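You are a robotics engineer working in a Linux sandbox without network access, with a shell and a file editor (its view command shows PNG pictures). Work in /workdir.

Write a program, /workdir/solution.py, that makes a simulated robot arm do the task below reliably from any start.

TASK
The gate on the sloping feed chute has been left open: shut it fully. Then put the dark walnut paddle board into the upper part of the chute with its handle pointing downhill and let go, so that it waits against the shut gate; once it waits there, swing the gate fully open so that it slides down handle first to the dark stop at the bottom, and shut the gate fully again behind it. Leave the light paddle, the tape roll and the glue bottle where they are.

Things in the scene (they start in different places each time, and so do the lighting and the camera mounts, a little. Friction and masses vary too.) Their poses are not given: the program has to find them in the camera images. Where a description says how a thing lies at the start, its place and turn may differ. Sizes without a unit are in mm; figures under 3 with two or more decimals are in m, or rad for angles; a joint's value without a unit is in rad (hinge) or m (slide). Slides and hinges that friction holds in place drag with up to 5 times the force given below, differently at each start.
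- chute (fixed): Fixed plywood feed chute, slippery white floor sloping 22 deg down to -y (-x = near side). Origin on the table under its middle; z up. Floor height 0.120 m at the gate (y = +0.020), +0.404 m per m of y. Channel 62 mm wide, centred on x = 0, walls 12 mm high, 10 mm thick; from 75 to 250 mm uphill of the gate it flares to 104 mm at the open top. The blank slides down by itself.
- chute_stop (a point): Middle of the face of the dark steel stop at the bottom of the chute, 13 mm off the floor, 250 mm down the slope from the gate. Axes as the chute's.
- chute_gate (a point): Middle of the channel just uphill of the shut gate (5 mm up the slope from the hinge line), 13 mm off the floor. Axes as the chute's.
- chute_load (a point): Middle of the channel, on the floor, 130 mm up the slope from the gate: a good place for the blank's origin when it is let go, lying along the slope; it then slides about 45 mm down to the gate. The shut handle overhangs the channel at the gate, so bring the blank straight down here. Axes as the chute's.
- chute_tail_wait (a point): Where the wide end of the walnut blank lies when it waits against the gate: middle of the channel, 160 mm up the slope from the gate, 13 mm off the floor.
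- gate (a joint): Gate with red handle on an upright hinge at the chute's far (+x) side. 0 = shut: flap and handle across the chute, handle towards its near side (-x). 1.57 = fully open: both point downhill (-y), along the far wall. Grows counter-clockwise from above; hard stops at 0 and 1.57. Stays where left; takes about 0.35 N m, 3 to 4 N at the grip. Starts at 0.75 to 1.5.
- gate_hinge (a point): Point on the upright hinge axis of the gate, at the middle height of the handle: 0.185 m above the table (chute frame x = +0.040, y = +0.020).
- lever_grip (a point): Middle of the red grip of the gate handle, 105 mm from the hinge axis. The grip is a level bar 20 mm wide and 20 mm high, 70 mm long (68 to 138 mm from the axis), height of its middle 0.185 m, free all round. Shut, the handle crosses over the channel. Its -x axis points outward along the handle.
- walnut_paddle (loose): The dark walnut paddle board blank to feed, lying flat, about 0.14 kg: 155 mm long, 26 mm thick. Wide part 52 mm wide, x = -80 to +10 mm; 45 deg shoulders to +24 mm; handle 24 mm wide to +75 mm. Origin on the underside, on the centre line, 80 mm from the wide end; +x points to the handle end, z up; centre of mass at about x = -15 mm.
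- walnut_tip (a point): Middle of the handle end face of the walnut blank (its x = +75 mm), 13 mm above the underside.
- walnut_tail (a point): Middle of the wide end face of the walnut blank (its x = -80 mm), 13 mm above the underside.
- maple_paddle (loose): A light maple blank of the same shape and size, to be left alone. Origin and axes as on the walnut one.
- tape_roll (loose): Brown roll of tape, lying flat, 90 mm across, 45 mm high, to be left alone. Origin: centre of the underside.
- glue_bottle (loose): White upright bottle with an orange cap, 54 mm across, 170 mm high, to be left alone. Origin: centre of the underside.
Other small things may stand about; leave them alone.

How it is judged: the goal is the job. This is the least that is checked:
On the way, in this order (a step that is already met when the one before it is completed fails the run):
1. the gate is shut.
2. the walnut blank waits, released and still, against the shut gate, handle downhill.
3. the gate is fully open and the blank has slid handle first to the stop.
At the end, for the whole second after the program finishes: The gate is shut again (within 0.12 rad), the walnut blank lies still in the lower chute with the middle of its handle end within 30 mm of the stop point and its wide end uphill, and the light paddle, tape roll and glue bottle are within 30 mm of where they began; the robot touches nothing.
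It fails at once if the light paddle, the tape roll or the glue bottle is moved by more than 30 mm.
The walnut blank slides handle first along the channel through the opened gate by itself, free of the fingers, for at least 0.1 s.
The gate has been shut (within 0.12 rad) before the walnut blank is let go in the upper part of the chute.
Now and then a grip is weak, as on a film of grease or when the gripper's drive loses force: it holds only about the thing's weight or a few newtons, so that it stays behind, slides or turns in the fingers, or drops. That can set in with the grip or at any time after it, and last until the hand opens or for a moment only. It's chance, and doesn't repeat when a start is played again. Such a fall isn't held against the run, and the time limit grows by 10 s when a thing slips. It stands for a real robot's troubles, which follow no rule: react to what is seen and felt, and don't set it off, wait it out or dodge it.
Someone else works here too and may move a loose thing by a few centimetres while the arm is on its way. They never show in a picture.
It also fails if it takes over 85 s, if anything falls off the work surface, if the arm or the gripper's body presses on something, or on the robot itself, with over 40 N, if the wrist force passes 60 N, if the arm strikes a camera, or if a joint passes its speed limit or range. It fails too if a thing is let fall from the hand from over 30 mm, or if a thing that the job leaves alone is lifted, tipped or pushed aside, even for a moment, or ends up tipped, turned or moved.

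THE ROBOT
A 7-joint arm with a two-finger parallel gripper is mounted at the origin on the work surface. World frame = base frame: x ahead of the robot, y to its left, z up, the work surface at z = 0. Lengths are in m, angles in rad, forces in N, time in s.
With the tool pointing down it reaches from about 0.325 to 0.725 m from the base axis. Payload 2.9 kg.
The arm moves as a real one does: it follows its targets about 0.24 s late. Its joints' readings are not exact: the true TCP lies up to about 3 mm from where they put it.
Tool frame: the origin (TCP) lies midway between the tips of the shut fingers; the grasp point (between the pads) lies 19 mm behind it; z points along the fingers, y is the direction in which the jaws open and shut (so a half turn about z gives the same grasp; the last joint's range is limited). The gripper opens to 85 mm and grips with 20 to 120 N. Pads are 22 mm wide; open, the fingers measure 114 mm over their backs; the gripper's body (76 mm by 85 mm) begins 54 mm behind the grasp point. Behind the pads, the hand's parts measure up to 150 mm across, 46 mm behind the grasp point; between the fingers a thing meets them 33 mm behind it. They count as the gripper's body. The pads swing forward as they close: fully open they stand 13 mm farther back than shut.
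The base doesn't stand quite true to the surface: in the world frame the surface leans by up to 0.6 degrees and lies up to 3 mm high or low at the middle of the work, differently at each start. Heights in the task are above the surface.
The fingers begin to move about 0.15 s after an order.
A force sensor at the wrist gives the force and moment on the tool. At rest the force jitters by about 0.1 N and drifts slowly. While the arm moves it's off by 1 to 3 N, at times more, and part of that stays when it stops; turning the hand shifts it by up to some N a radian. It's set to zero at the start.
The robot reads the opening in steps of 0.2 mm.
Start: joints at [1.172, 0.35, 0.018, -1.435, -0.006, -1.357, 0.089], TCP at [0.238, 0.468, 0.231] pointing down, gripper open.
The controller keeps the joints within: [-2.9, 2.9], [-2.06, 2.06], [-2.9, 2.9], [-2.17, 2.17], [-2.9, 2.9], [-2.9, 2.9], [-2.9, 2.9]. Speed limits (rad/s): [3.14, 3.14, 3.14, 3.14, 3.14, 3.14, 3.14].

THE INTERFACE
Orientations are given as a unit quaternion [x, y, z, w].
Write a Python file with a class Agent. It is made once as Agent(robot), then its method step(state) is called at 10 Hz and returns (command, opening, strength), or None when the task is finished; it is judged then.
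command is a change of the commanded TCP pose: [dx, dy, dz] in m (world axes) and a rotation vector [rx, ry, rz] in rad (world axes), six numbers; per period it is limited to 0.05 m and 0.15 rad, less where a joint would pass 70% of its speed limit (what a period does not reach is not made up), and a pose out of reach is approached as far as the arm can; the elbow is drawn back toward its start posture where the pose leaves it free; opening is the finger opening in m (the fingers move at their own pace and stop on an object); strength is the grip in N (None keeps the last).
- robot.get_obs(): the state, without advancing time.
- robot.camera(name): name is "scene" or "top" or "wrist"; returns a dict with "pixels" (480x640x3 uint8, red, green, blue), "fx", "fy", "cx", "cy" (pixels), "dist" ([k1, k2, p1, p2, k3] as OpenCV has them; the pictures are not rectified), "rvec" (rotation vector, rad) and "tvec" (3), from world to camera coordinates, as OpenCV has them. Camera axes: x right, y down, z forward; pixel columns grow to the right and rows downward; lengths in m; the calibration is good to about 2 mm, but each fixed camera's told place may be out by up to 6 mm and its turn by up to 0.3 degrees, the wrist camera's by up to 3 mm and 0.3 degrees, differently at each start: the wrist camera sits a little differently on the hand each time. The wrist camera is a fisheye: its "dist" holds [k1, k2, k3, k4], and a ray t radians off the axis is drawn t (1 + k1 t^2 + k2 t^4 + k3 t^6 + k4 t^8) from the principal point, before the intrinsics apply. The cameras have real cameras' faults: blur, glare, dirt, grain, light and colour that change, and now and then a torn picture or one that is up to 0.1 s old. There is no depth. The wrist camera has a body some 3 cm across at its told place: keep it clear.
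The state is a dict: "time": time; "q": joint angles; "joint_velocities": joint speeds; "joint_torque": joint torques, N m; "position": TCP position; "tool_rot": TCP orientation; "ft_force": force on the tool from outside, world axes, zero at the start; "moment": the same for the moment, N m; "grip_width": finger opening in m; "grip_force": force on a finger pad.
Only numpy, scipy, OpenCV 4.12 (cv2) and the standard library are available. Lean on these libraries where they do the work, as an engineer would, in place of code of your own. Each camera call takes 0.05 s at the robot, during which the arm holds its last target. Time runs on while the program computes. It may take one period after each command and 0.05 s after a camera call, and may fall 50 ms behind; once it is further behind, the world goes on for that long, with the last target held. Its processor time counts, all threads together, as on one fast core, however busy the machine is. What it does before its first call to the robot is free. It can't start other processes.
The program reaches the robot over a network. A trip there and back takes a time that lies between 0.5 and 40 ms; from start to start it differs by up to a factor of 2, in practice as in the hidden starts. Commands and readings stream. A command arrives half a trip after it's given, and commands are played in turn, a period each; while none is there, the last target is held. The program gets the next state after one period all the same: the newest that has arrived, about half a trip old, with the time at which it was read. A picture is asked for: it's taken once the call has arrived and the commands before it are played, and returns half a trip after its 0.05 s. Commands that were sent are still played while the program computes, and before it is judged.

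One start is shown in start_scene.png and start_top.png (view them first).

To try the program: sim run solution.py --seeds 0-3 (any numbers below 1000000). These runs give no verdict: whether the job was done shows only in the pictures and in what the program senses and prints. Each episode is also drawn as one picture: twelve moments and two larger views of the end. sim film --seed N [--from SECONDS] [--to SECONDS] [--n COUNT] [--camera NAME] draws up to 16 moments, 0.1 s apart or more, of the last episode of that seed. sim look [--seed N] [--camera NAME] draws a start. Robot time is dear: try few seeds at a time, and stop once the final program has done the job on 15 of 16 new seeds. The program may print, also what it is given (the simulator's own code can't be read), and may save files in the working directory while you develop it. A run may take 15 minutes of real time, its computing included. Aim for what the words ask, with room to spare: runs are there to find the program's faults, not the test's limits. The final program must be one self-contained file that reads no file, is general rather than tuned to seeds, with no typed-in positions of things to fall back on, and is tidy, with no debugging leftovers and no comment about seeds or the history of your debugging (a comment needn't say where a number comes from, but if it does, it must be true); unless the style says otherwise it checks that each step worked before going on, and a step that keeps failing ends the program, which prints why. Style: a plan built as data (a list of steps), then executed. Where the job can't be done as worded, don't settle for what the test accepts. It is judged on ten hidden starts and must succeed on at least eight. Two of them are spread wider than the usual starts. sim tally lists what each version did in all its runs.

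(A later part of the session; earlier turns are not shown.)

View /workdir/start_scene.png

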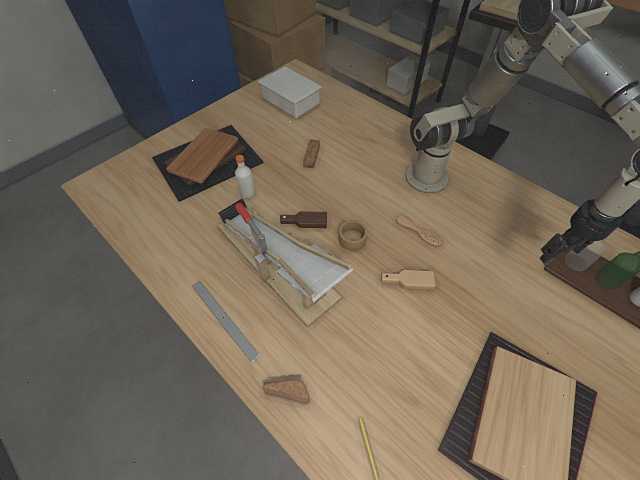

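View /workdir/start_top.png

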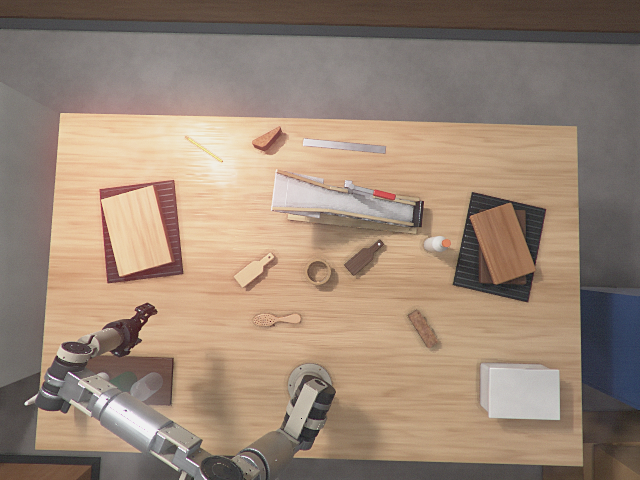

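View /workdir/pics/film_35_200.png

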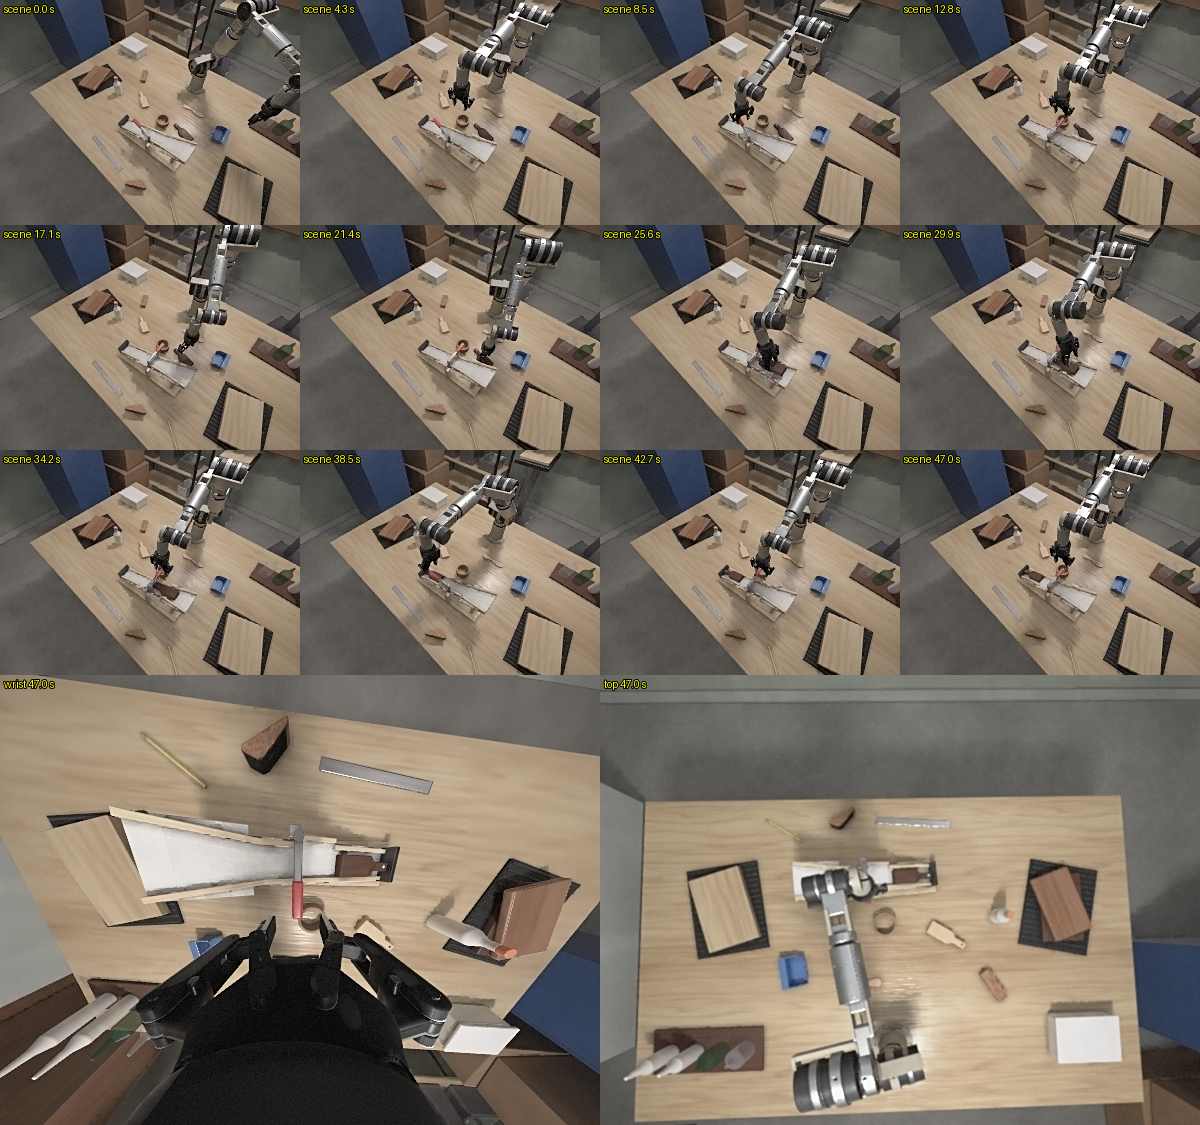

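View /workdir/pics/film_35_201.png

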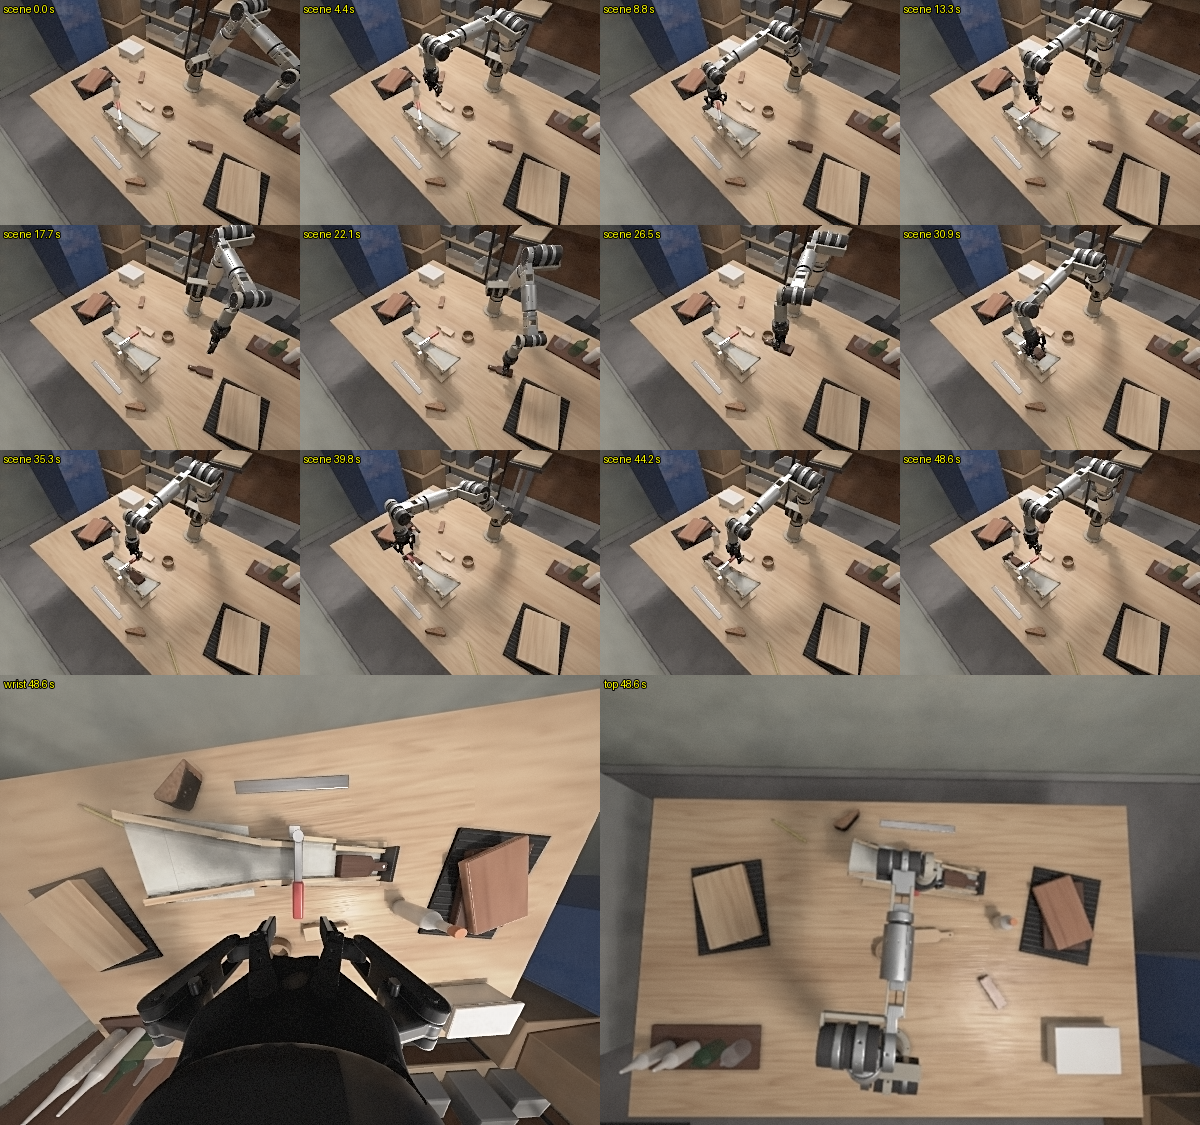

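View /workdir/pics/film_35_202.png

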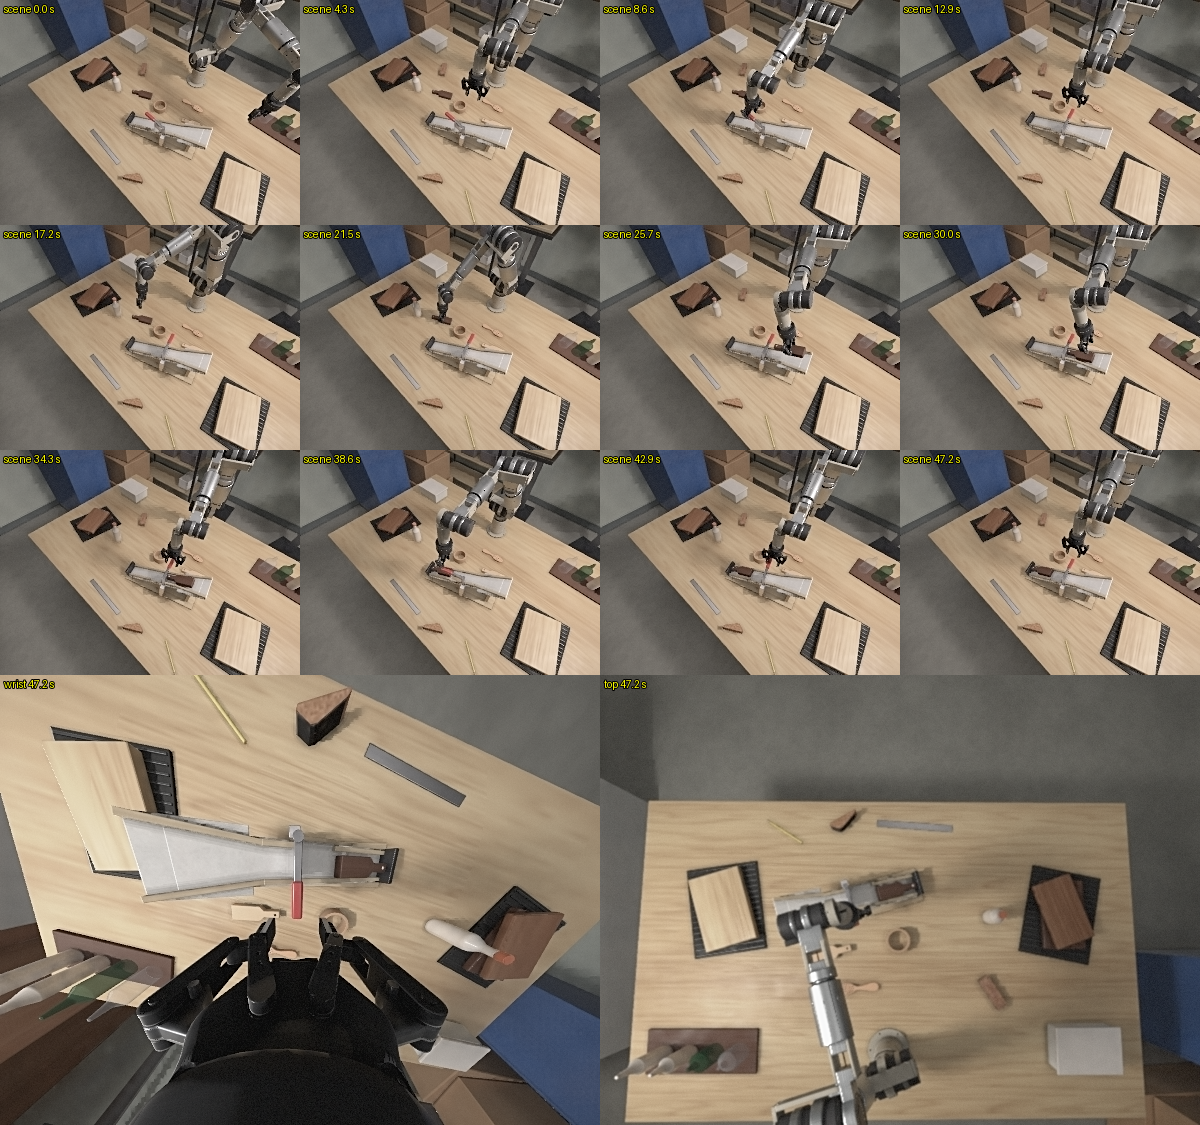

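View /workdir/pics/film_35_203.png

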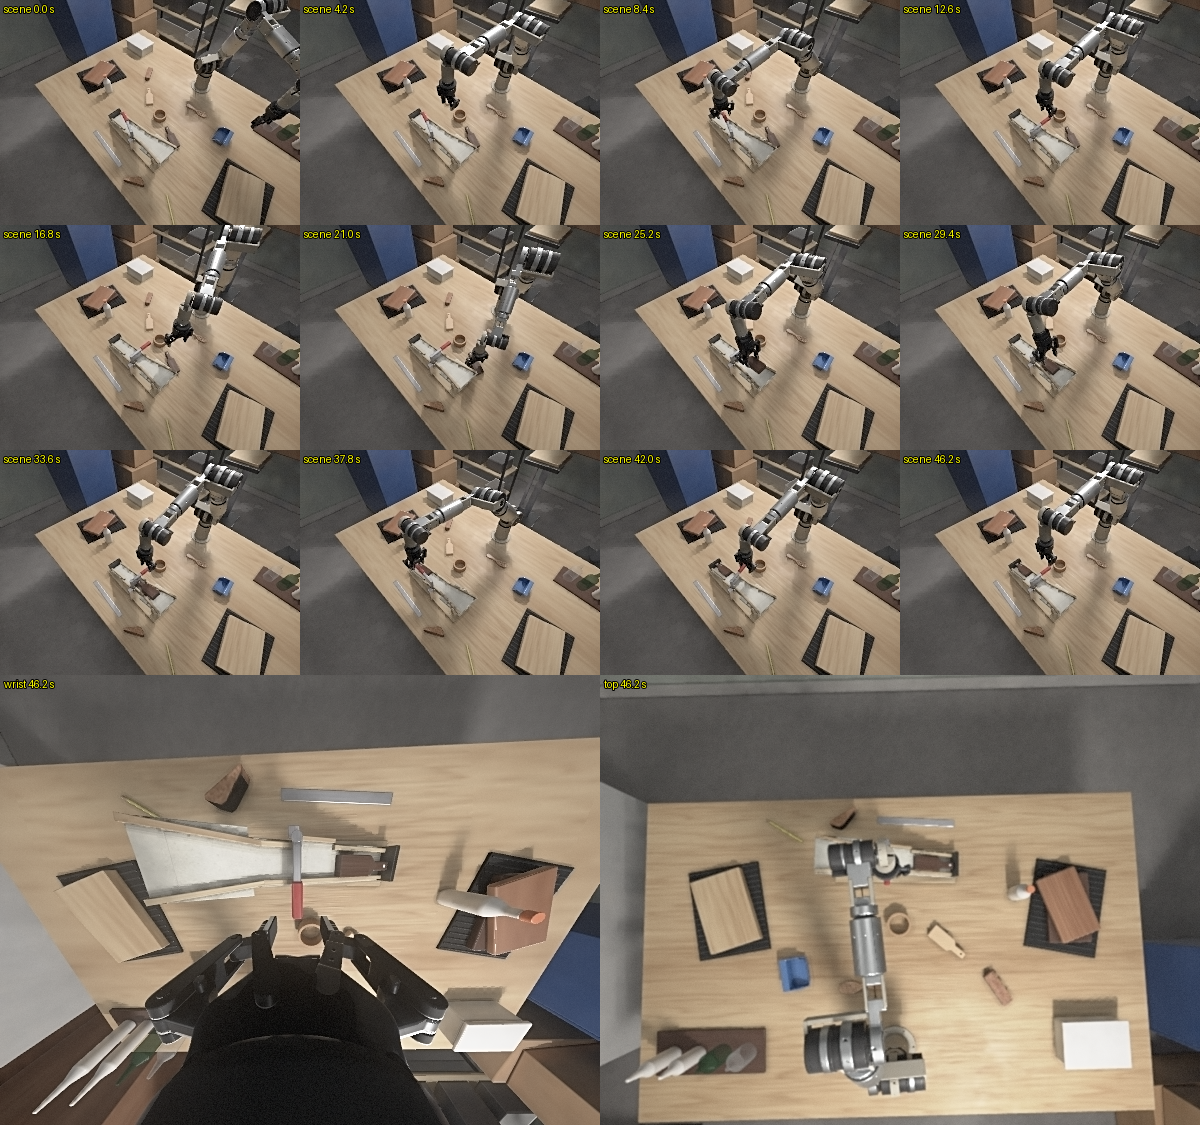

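```bash
cd /workdir; sim run solution.py --seeds 204-207
```

```text
seed 204: ran (43.36 s, 2.1 s of it while the program computed)
  peaks (forces smoothed over 0.04 s; joint_speed as a share of its limit): {'wrist_N': 16.8, 'joint_speed': 0.48}
  printed:
      0.0 s  find the chute
      3.8 s  shut the gate
     11.0 s    the gate stands at 0.00 rad
     11.0 s  find the blank
     11.0 s  pick it up
     20.3 s  carry it over the chute
     23.9 s  lay it in
     26.7 s  return to the gate
     29.6 s  see the blank wait
     29.6 s  open the gate
     35.5 s    the gate stands at 1.57 rad
     35.5 s  see the blank arrive
     35.5 s  shut the gate behind it
     42.0 s    the gate stands at 0.00 rad
     42.0 s  done
seed 205: ran (46.28 s, 2.15 s of it while the program computed)
  peaks (forces smoothed over 0.04 s; joint_speed as a share of its limit): {'wrist_N': 20.14, 'joint_speed': 0.44}; upsets: ['walnut_paddle was moved 21 mm at 17.7 s']
  printed:
      0.0 s  find the chute
      4.2 s  shut the gate
     13.7 s    the gate stands at -0.00 rad
     13.7 s  find the blank
     13.7 s  pick it up
     23.0 s  carry it over the chute
     26.5 s  lay it in
     29.4 s  return to the gate
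     32.3 s  see the blank wait
     32.3 s  open the gate
     38.1 s    the gate stands at 1.56 rad
     38.1 s  see the blank arrive
     38.1 s  shut the gate behind it
     44.9 s    the gate stands at -0.00 rad
     44.9 s  done
seed 206: ran (44.18 s, 2.16 s of it while the program computed)
  peaks (forces smoothed over 0.04 s; joint_speed as a share of its limit): {'wrist_N': 15.99, 'joint_speed': 0.49}; upsets: ['walnut_paddle was moved 22 mm at 15.7 s']
  printed:
      0.0 s  find the chute
      4.4 s  shut the gate
     11.9 s    the gate stands at -0.00 rad
     11.9 s  find the blank
     11.9 s  pick it up
     20.9 s  carry it over the chute
     25.1 s  lay it in
     28.0 s  return to the gate
     30.9 s  see the blank wait
     30.9 s  open the gate
     36.7 s    the gate stands at 1.57 rad
     36.7 s  see the blank arrive
     36.7 s  shut the gate behind it
     42.8 s    the gate stands at -0.00 rad
     42.8 s  done
seed 207: ran (47.02 s, 2.47 s of it while the program computed)
  peaks (forces smoothed over 0.04 s; joint_speed as a share of its limit): {'wrist_N': 19.08, 'joint_speed': 0.53}; upsets: ['walnut_paddle was moved 16 mm at 8.1 s']
  printed:
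      0.0 s  find the chute
      4.8 s  shut the gate
     13.1 s    the gate stands at 0.01 rad
     13.1 s  find the blank
     13.1 s  pick it up
     23.2 s  carry it over the chute
     27.4 s  lay it in
     30.1 s  return to the gate
     33.0 s  see the blank wait
     33.0 s  open the gate
     39.3 s    the gate stands at 1.57 rad
     39.3 s  see the blank arrive
     39.3 s  shut the gate behind it
     45.7 s    the gate stands at 0.01 rad
     45.7 s  done
seed 204 drawn, picture: /workdir/pics/film_39_204.png
seed 205 drawn, picture: /workdir/pics/film_39_205.png
seed 206 drawn, picture: /workdir/pics/film_39_206.png
seed 207 drawn, picture: /workdir/pics/film_39_207.png
4 run
```

View /workdir/pics/film_39_204.png

View /workdir/pics/film_39_205.png

View /workdir/pics/film_39_206.png

View /workdir/pics/film_39_207.png

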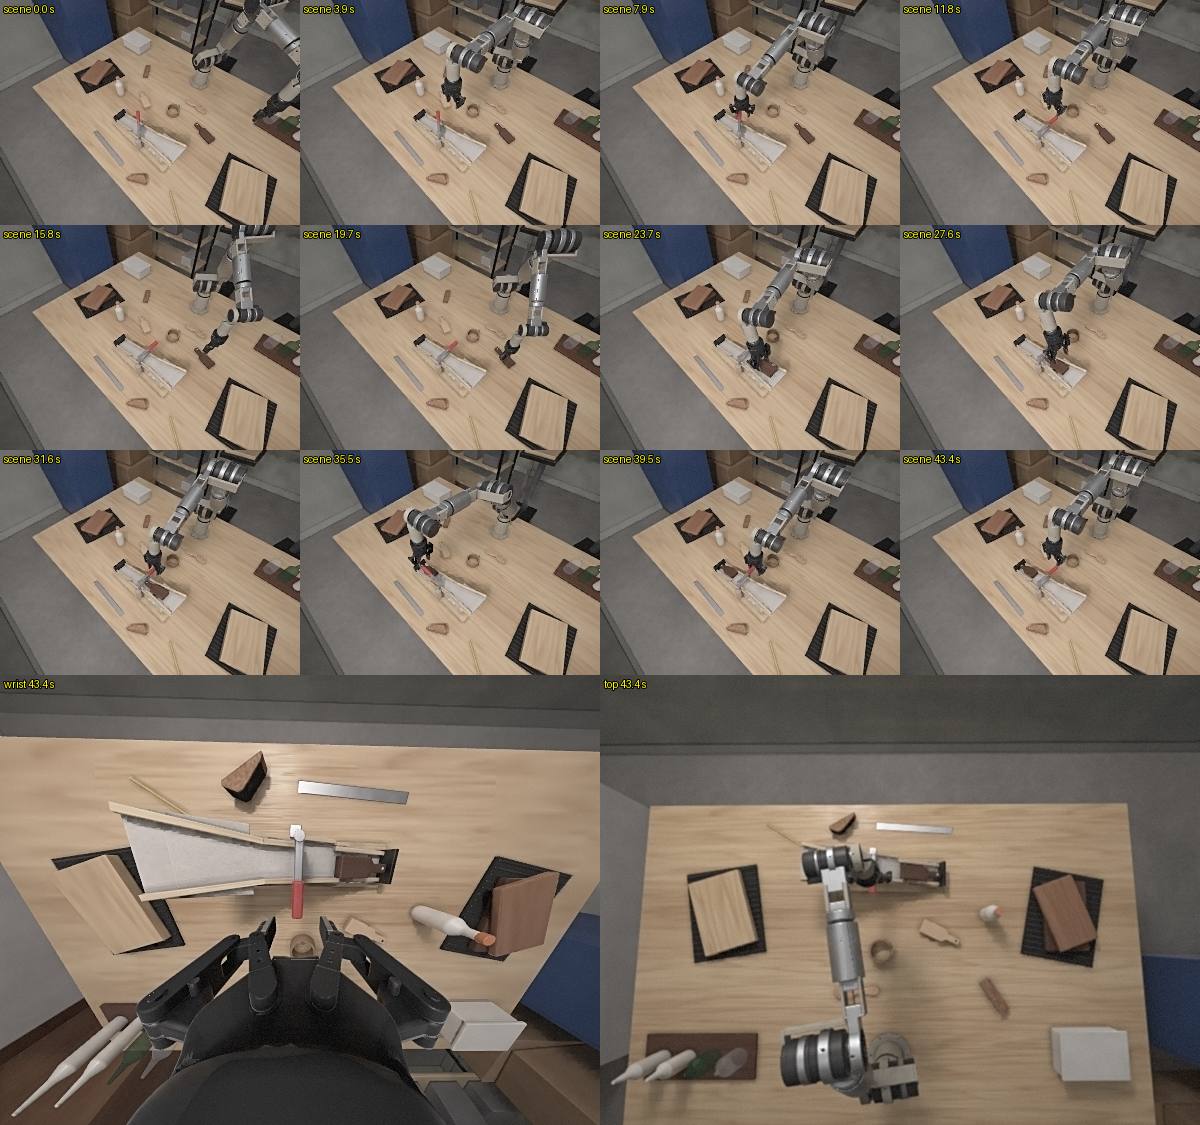

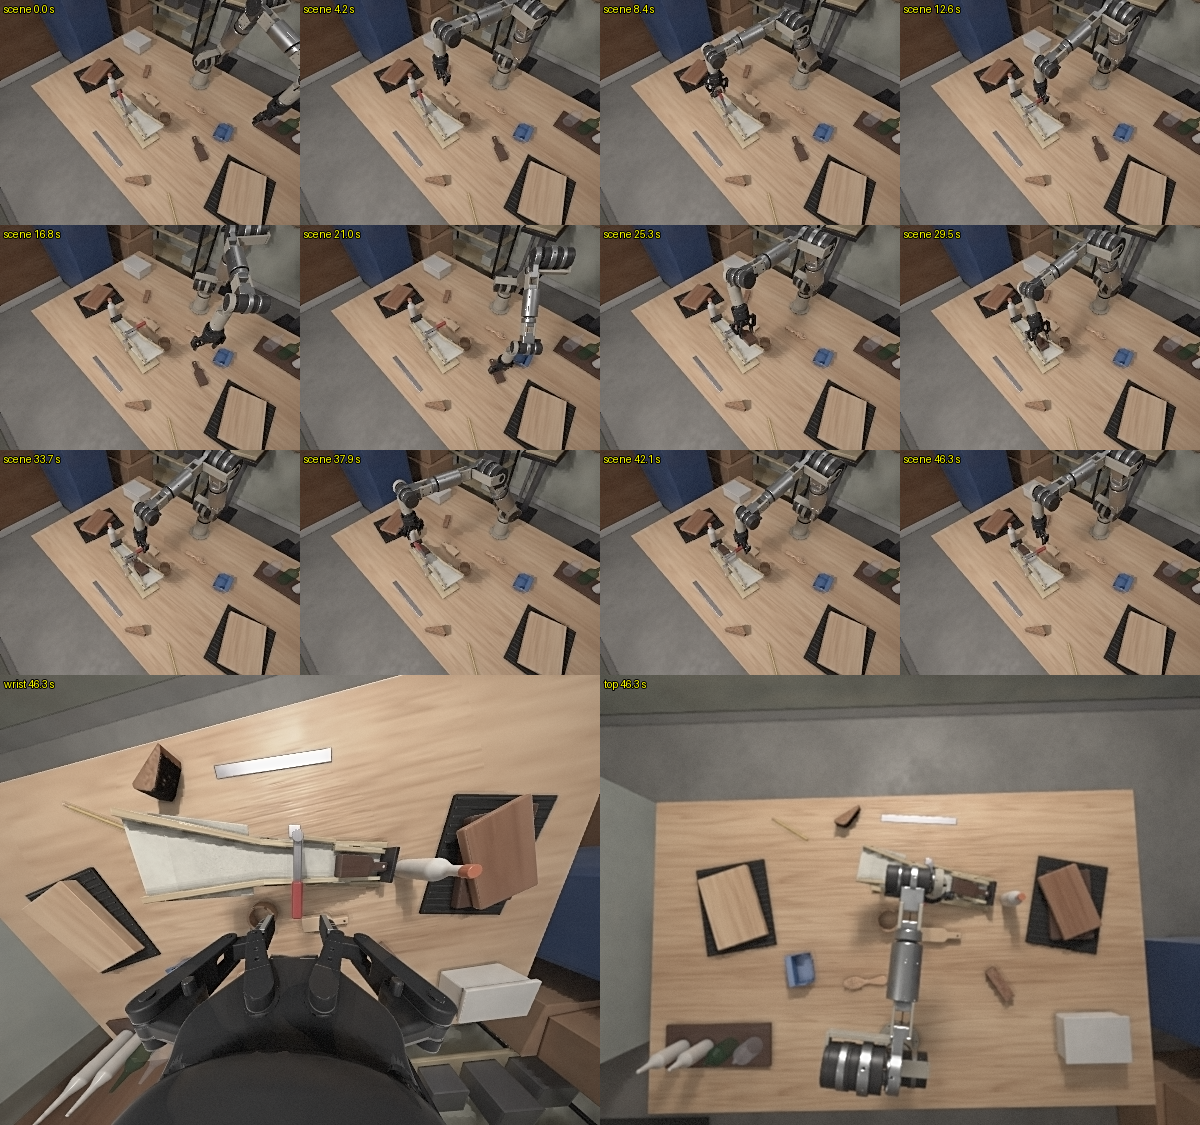

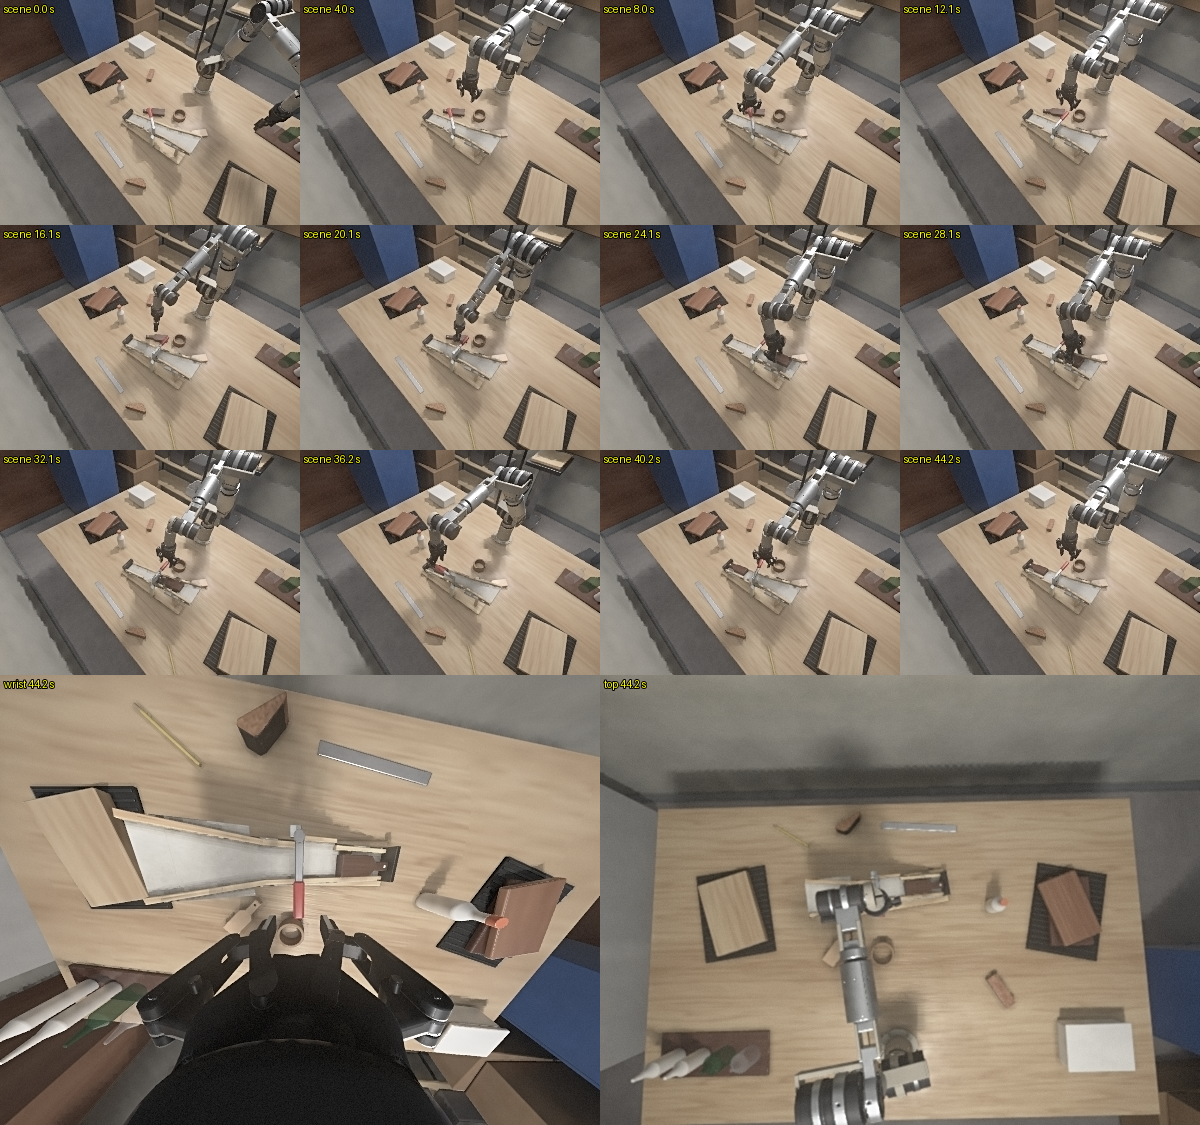

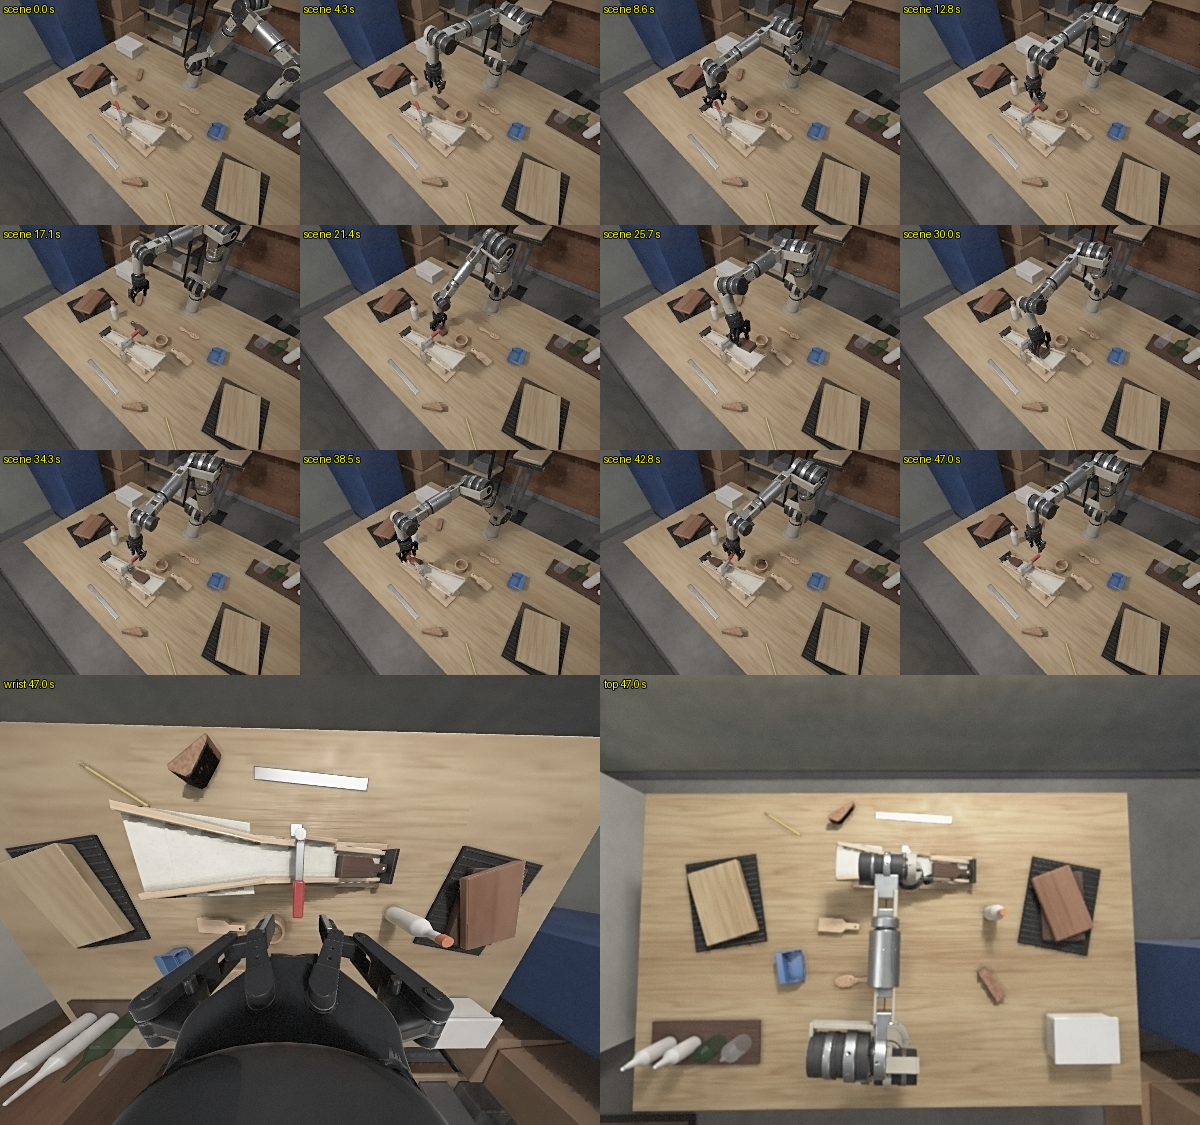

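```bash
cd /workdir; sim run solution.py --seeds 208-211
```

```text
seed 208: ran (51.12 s, 4.09 s of it while the program computed)
  peaks (forces smoothed over 0.04 s; joint_speed as a share of its limit): {'wrist_N': 21.94, 'joint_speed': 0.46}
  printed:
      0.0 s  find the chute
      4.8 s  shut the gate
     13.8 s    the gate stands at -0.01 rad
     13.8 s  find the blank
     13.8 s    the walnut blank is not seen
     13.8 s  find the blank
     17.0 s  pick it up
     26.1 s  carry it over the chute
     29.8 s  lay it in
     32.9 s  return to the gate
     35.8 s  see the blank wait
     35.8 s  open the gate
     41.7 s    the gate stands at 1.58 rad
     41.7 s  see the blank arrive
     42.4 s  shut the gate behind it
     49.8 s    the gate stands at -0.01 rad
     49.8 s  done
seed 209: ran (47.03 s, 2.18 s of it while the program computed)
  peaks (forces smoothed over 0.04 s; joint_speed as a share of its limit): {'wrist_N': 17.81, 'joint_speed': 0.45}
  printed:
      0.0 s  find the chute
      4.4 s  shut the gate
     12.7 s    the gate stands at 0.00 rad
     12.7 s  find the blank
     12.7 s  pick it up
     21.5 s  carry it over the chute
     26.1 s  lay it in
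     29.0 s  return to the gate
     31.9 s  see the blank wait
     31.9 s  open the gate
     38.1 s    the gate stands at 1.58 rad
     38.1 s  see the blank arrive
     38.1 s  shut the gate behind it
     45.7 s    the gate stands at 0.00 rad
     45.7 s  done
seed 210: ran (48.38 s, 2.54 s of it while the program computed)
  peaks (forces smoothed over 0.04 s; joint_speed as a share of its limit): {'wrist_N': 14.98, 'joint_speed': 0.48}; upsets: ['walnut_paddle was moved 23 mm at 17.2 s']
  printed:
      0.0 s  find the chute
      4.5 s  shut the gate
     12.6 s    the gate stands at -0.01 rad
     12.6 s  find the blank
     12.6 s  pick it up
     22.7 s  carry it over the chute
     27.3 s  lay it in
     30.1 s  return to the gate
     33.0 s  see the blank wait
     33.0 s  open the gate
     39.9 s    the gate stands at 1.58 rad
     39.9 s  see the blank arrive
     39.9 s  shut the gate behind it
     47.0 s    the gate stands at -0.01 rad
     47.0 s  done
seed 211: ran (53.89 s, 2.48 s of it while the program computed)
  peaks (forces smoothed over 0.04 s; joint_speed as a share of its limit): {'wrist_N': 20.29, 'joint_speed': 0.43}; upsets: ['walnut_paddle was moved 22 mm at 18.0 s']
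  printed:
      0.0 s  find the chute
      4.5 s  shut the gate
     13.8 s    the gate stands at 0.00 rad
     13.8 s  find the blank
     13.8 s  pick it up
     30.4 s  carry it over the chute
     33.6 s  lay it in
     36.7 s  return to the gate
     39.6 s  see the blank wait
     39.6 s  open the gate
     45.6 s    the gate stands at 1.57 rad
     45.6 s  see the blank arrive
     45.6 s  shut the gate behind it
     52.5 s    the gate stands at -0.00 rad
     52.5 s  done
seed 208 drawn, picture: /workdir/pics/film_43_208.png
seed 209 drawn, picture: /workdir/pics/film_43_209.png
seed 210 drawn, picture: /workdir/pics/film_43_210.png
seed 211 drawn, picture: /workdir/pics/film_43_211.png
4 run
```

View /workdir/pics/film_43_208.png

View /workdir/pics/film_43_209.png

View /workdir/pics/film_43_210.png

View /workdir/pics/film_43_211.png

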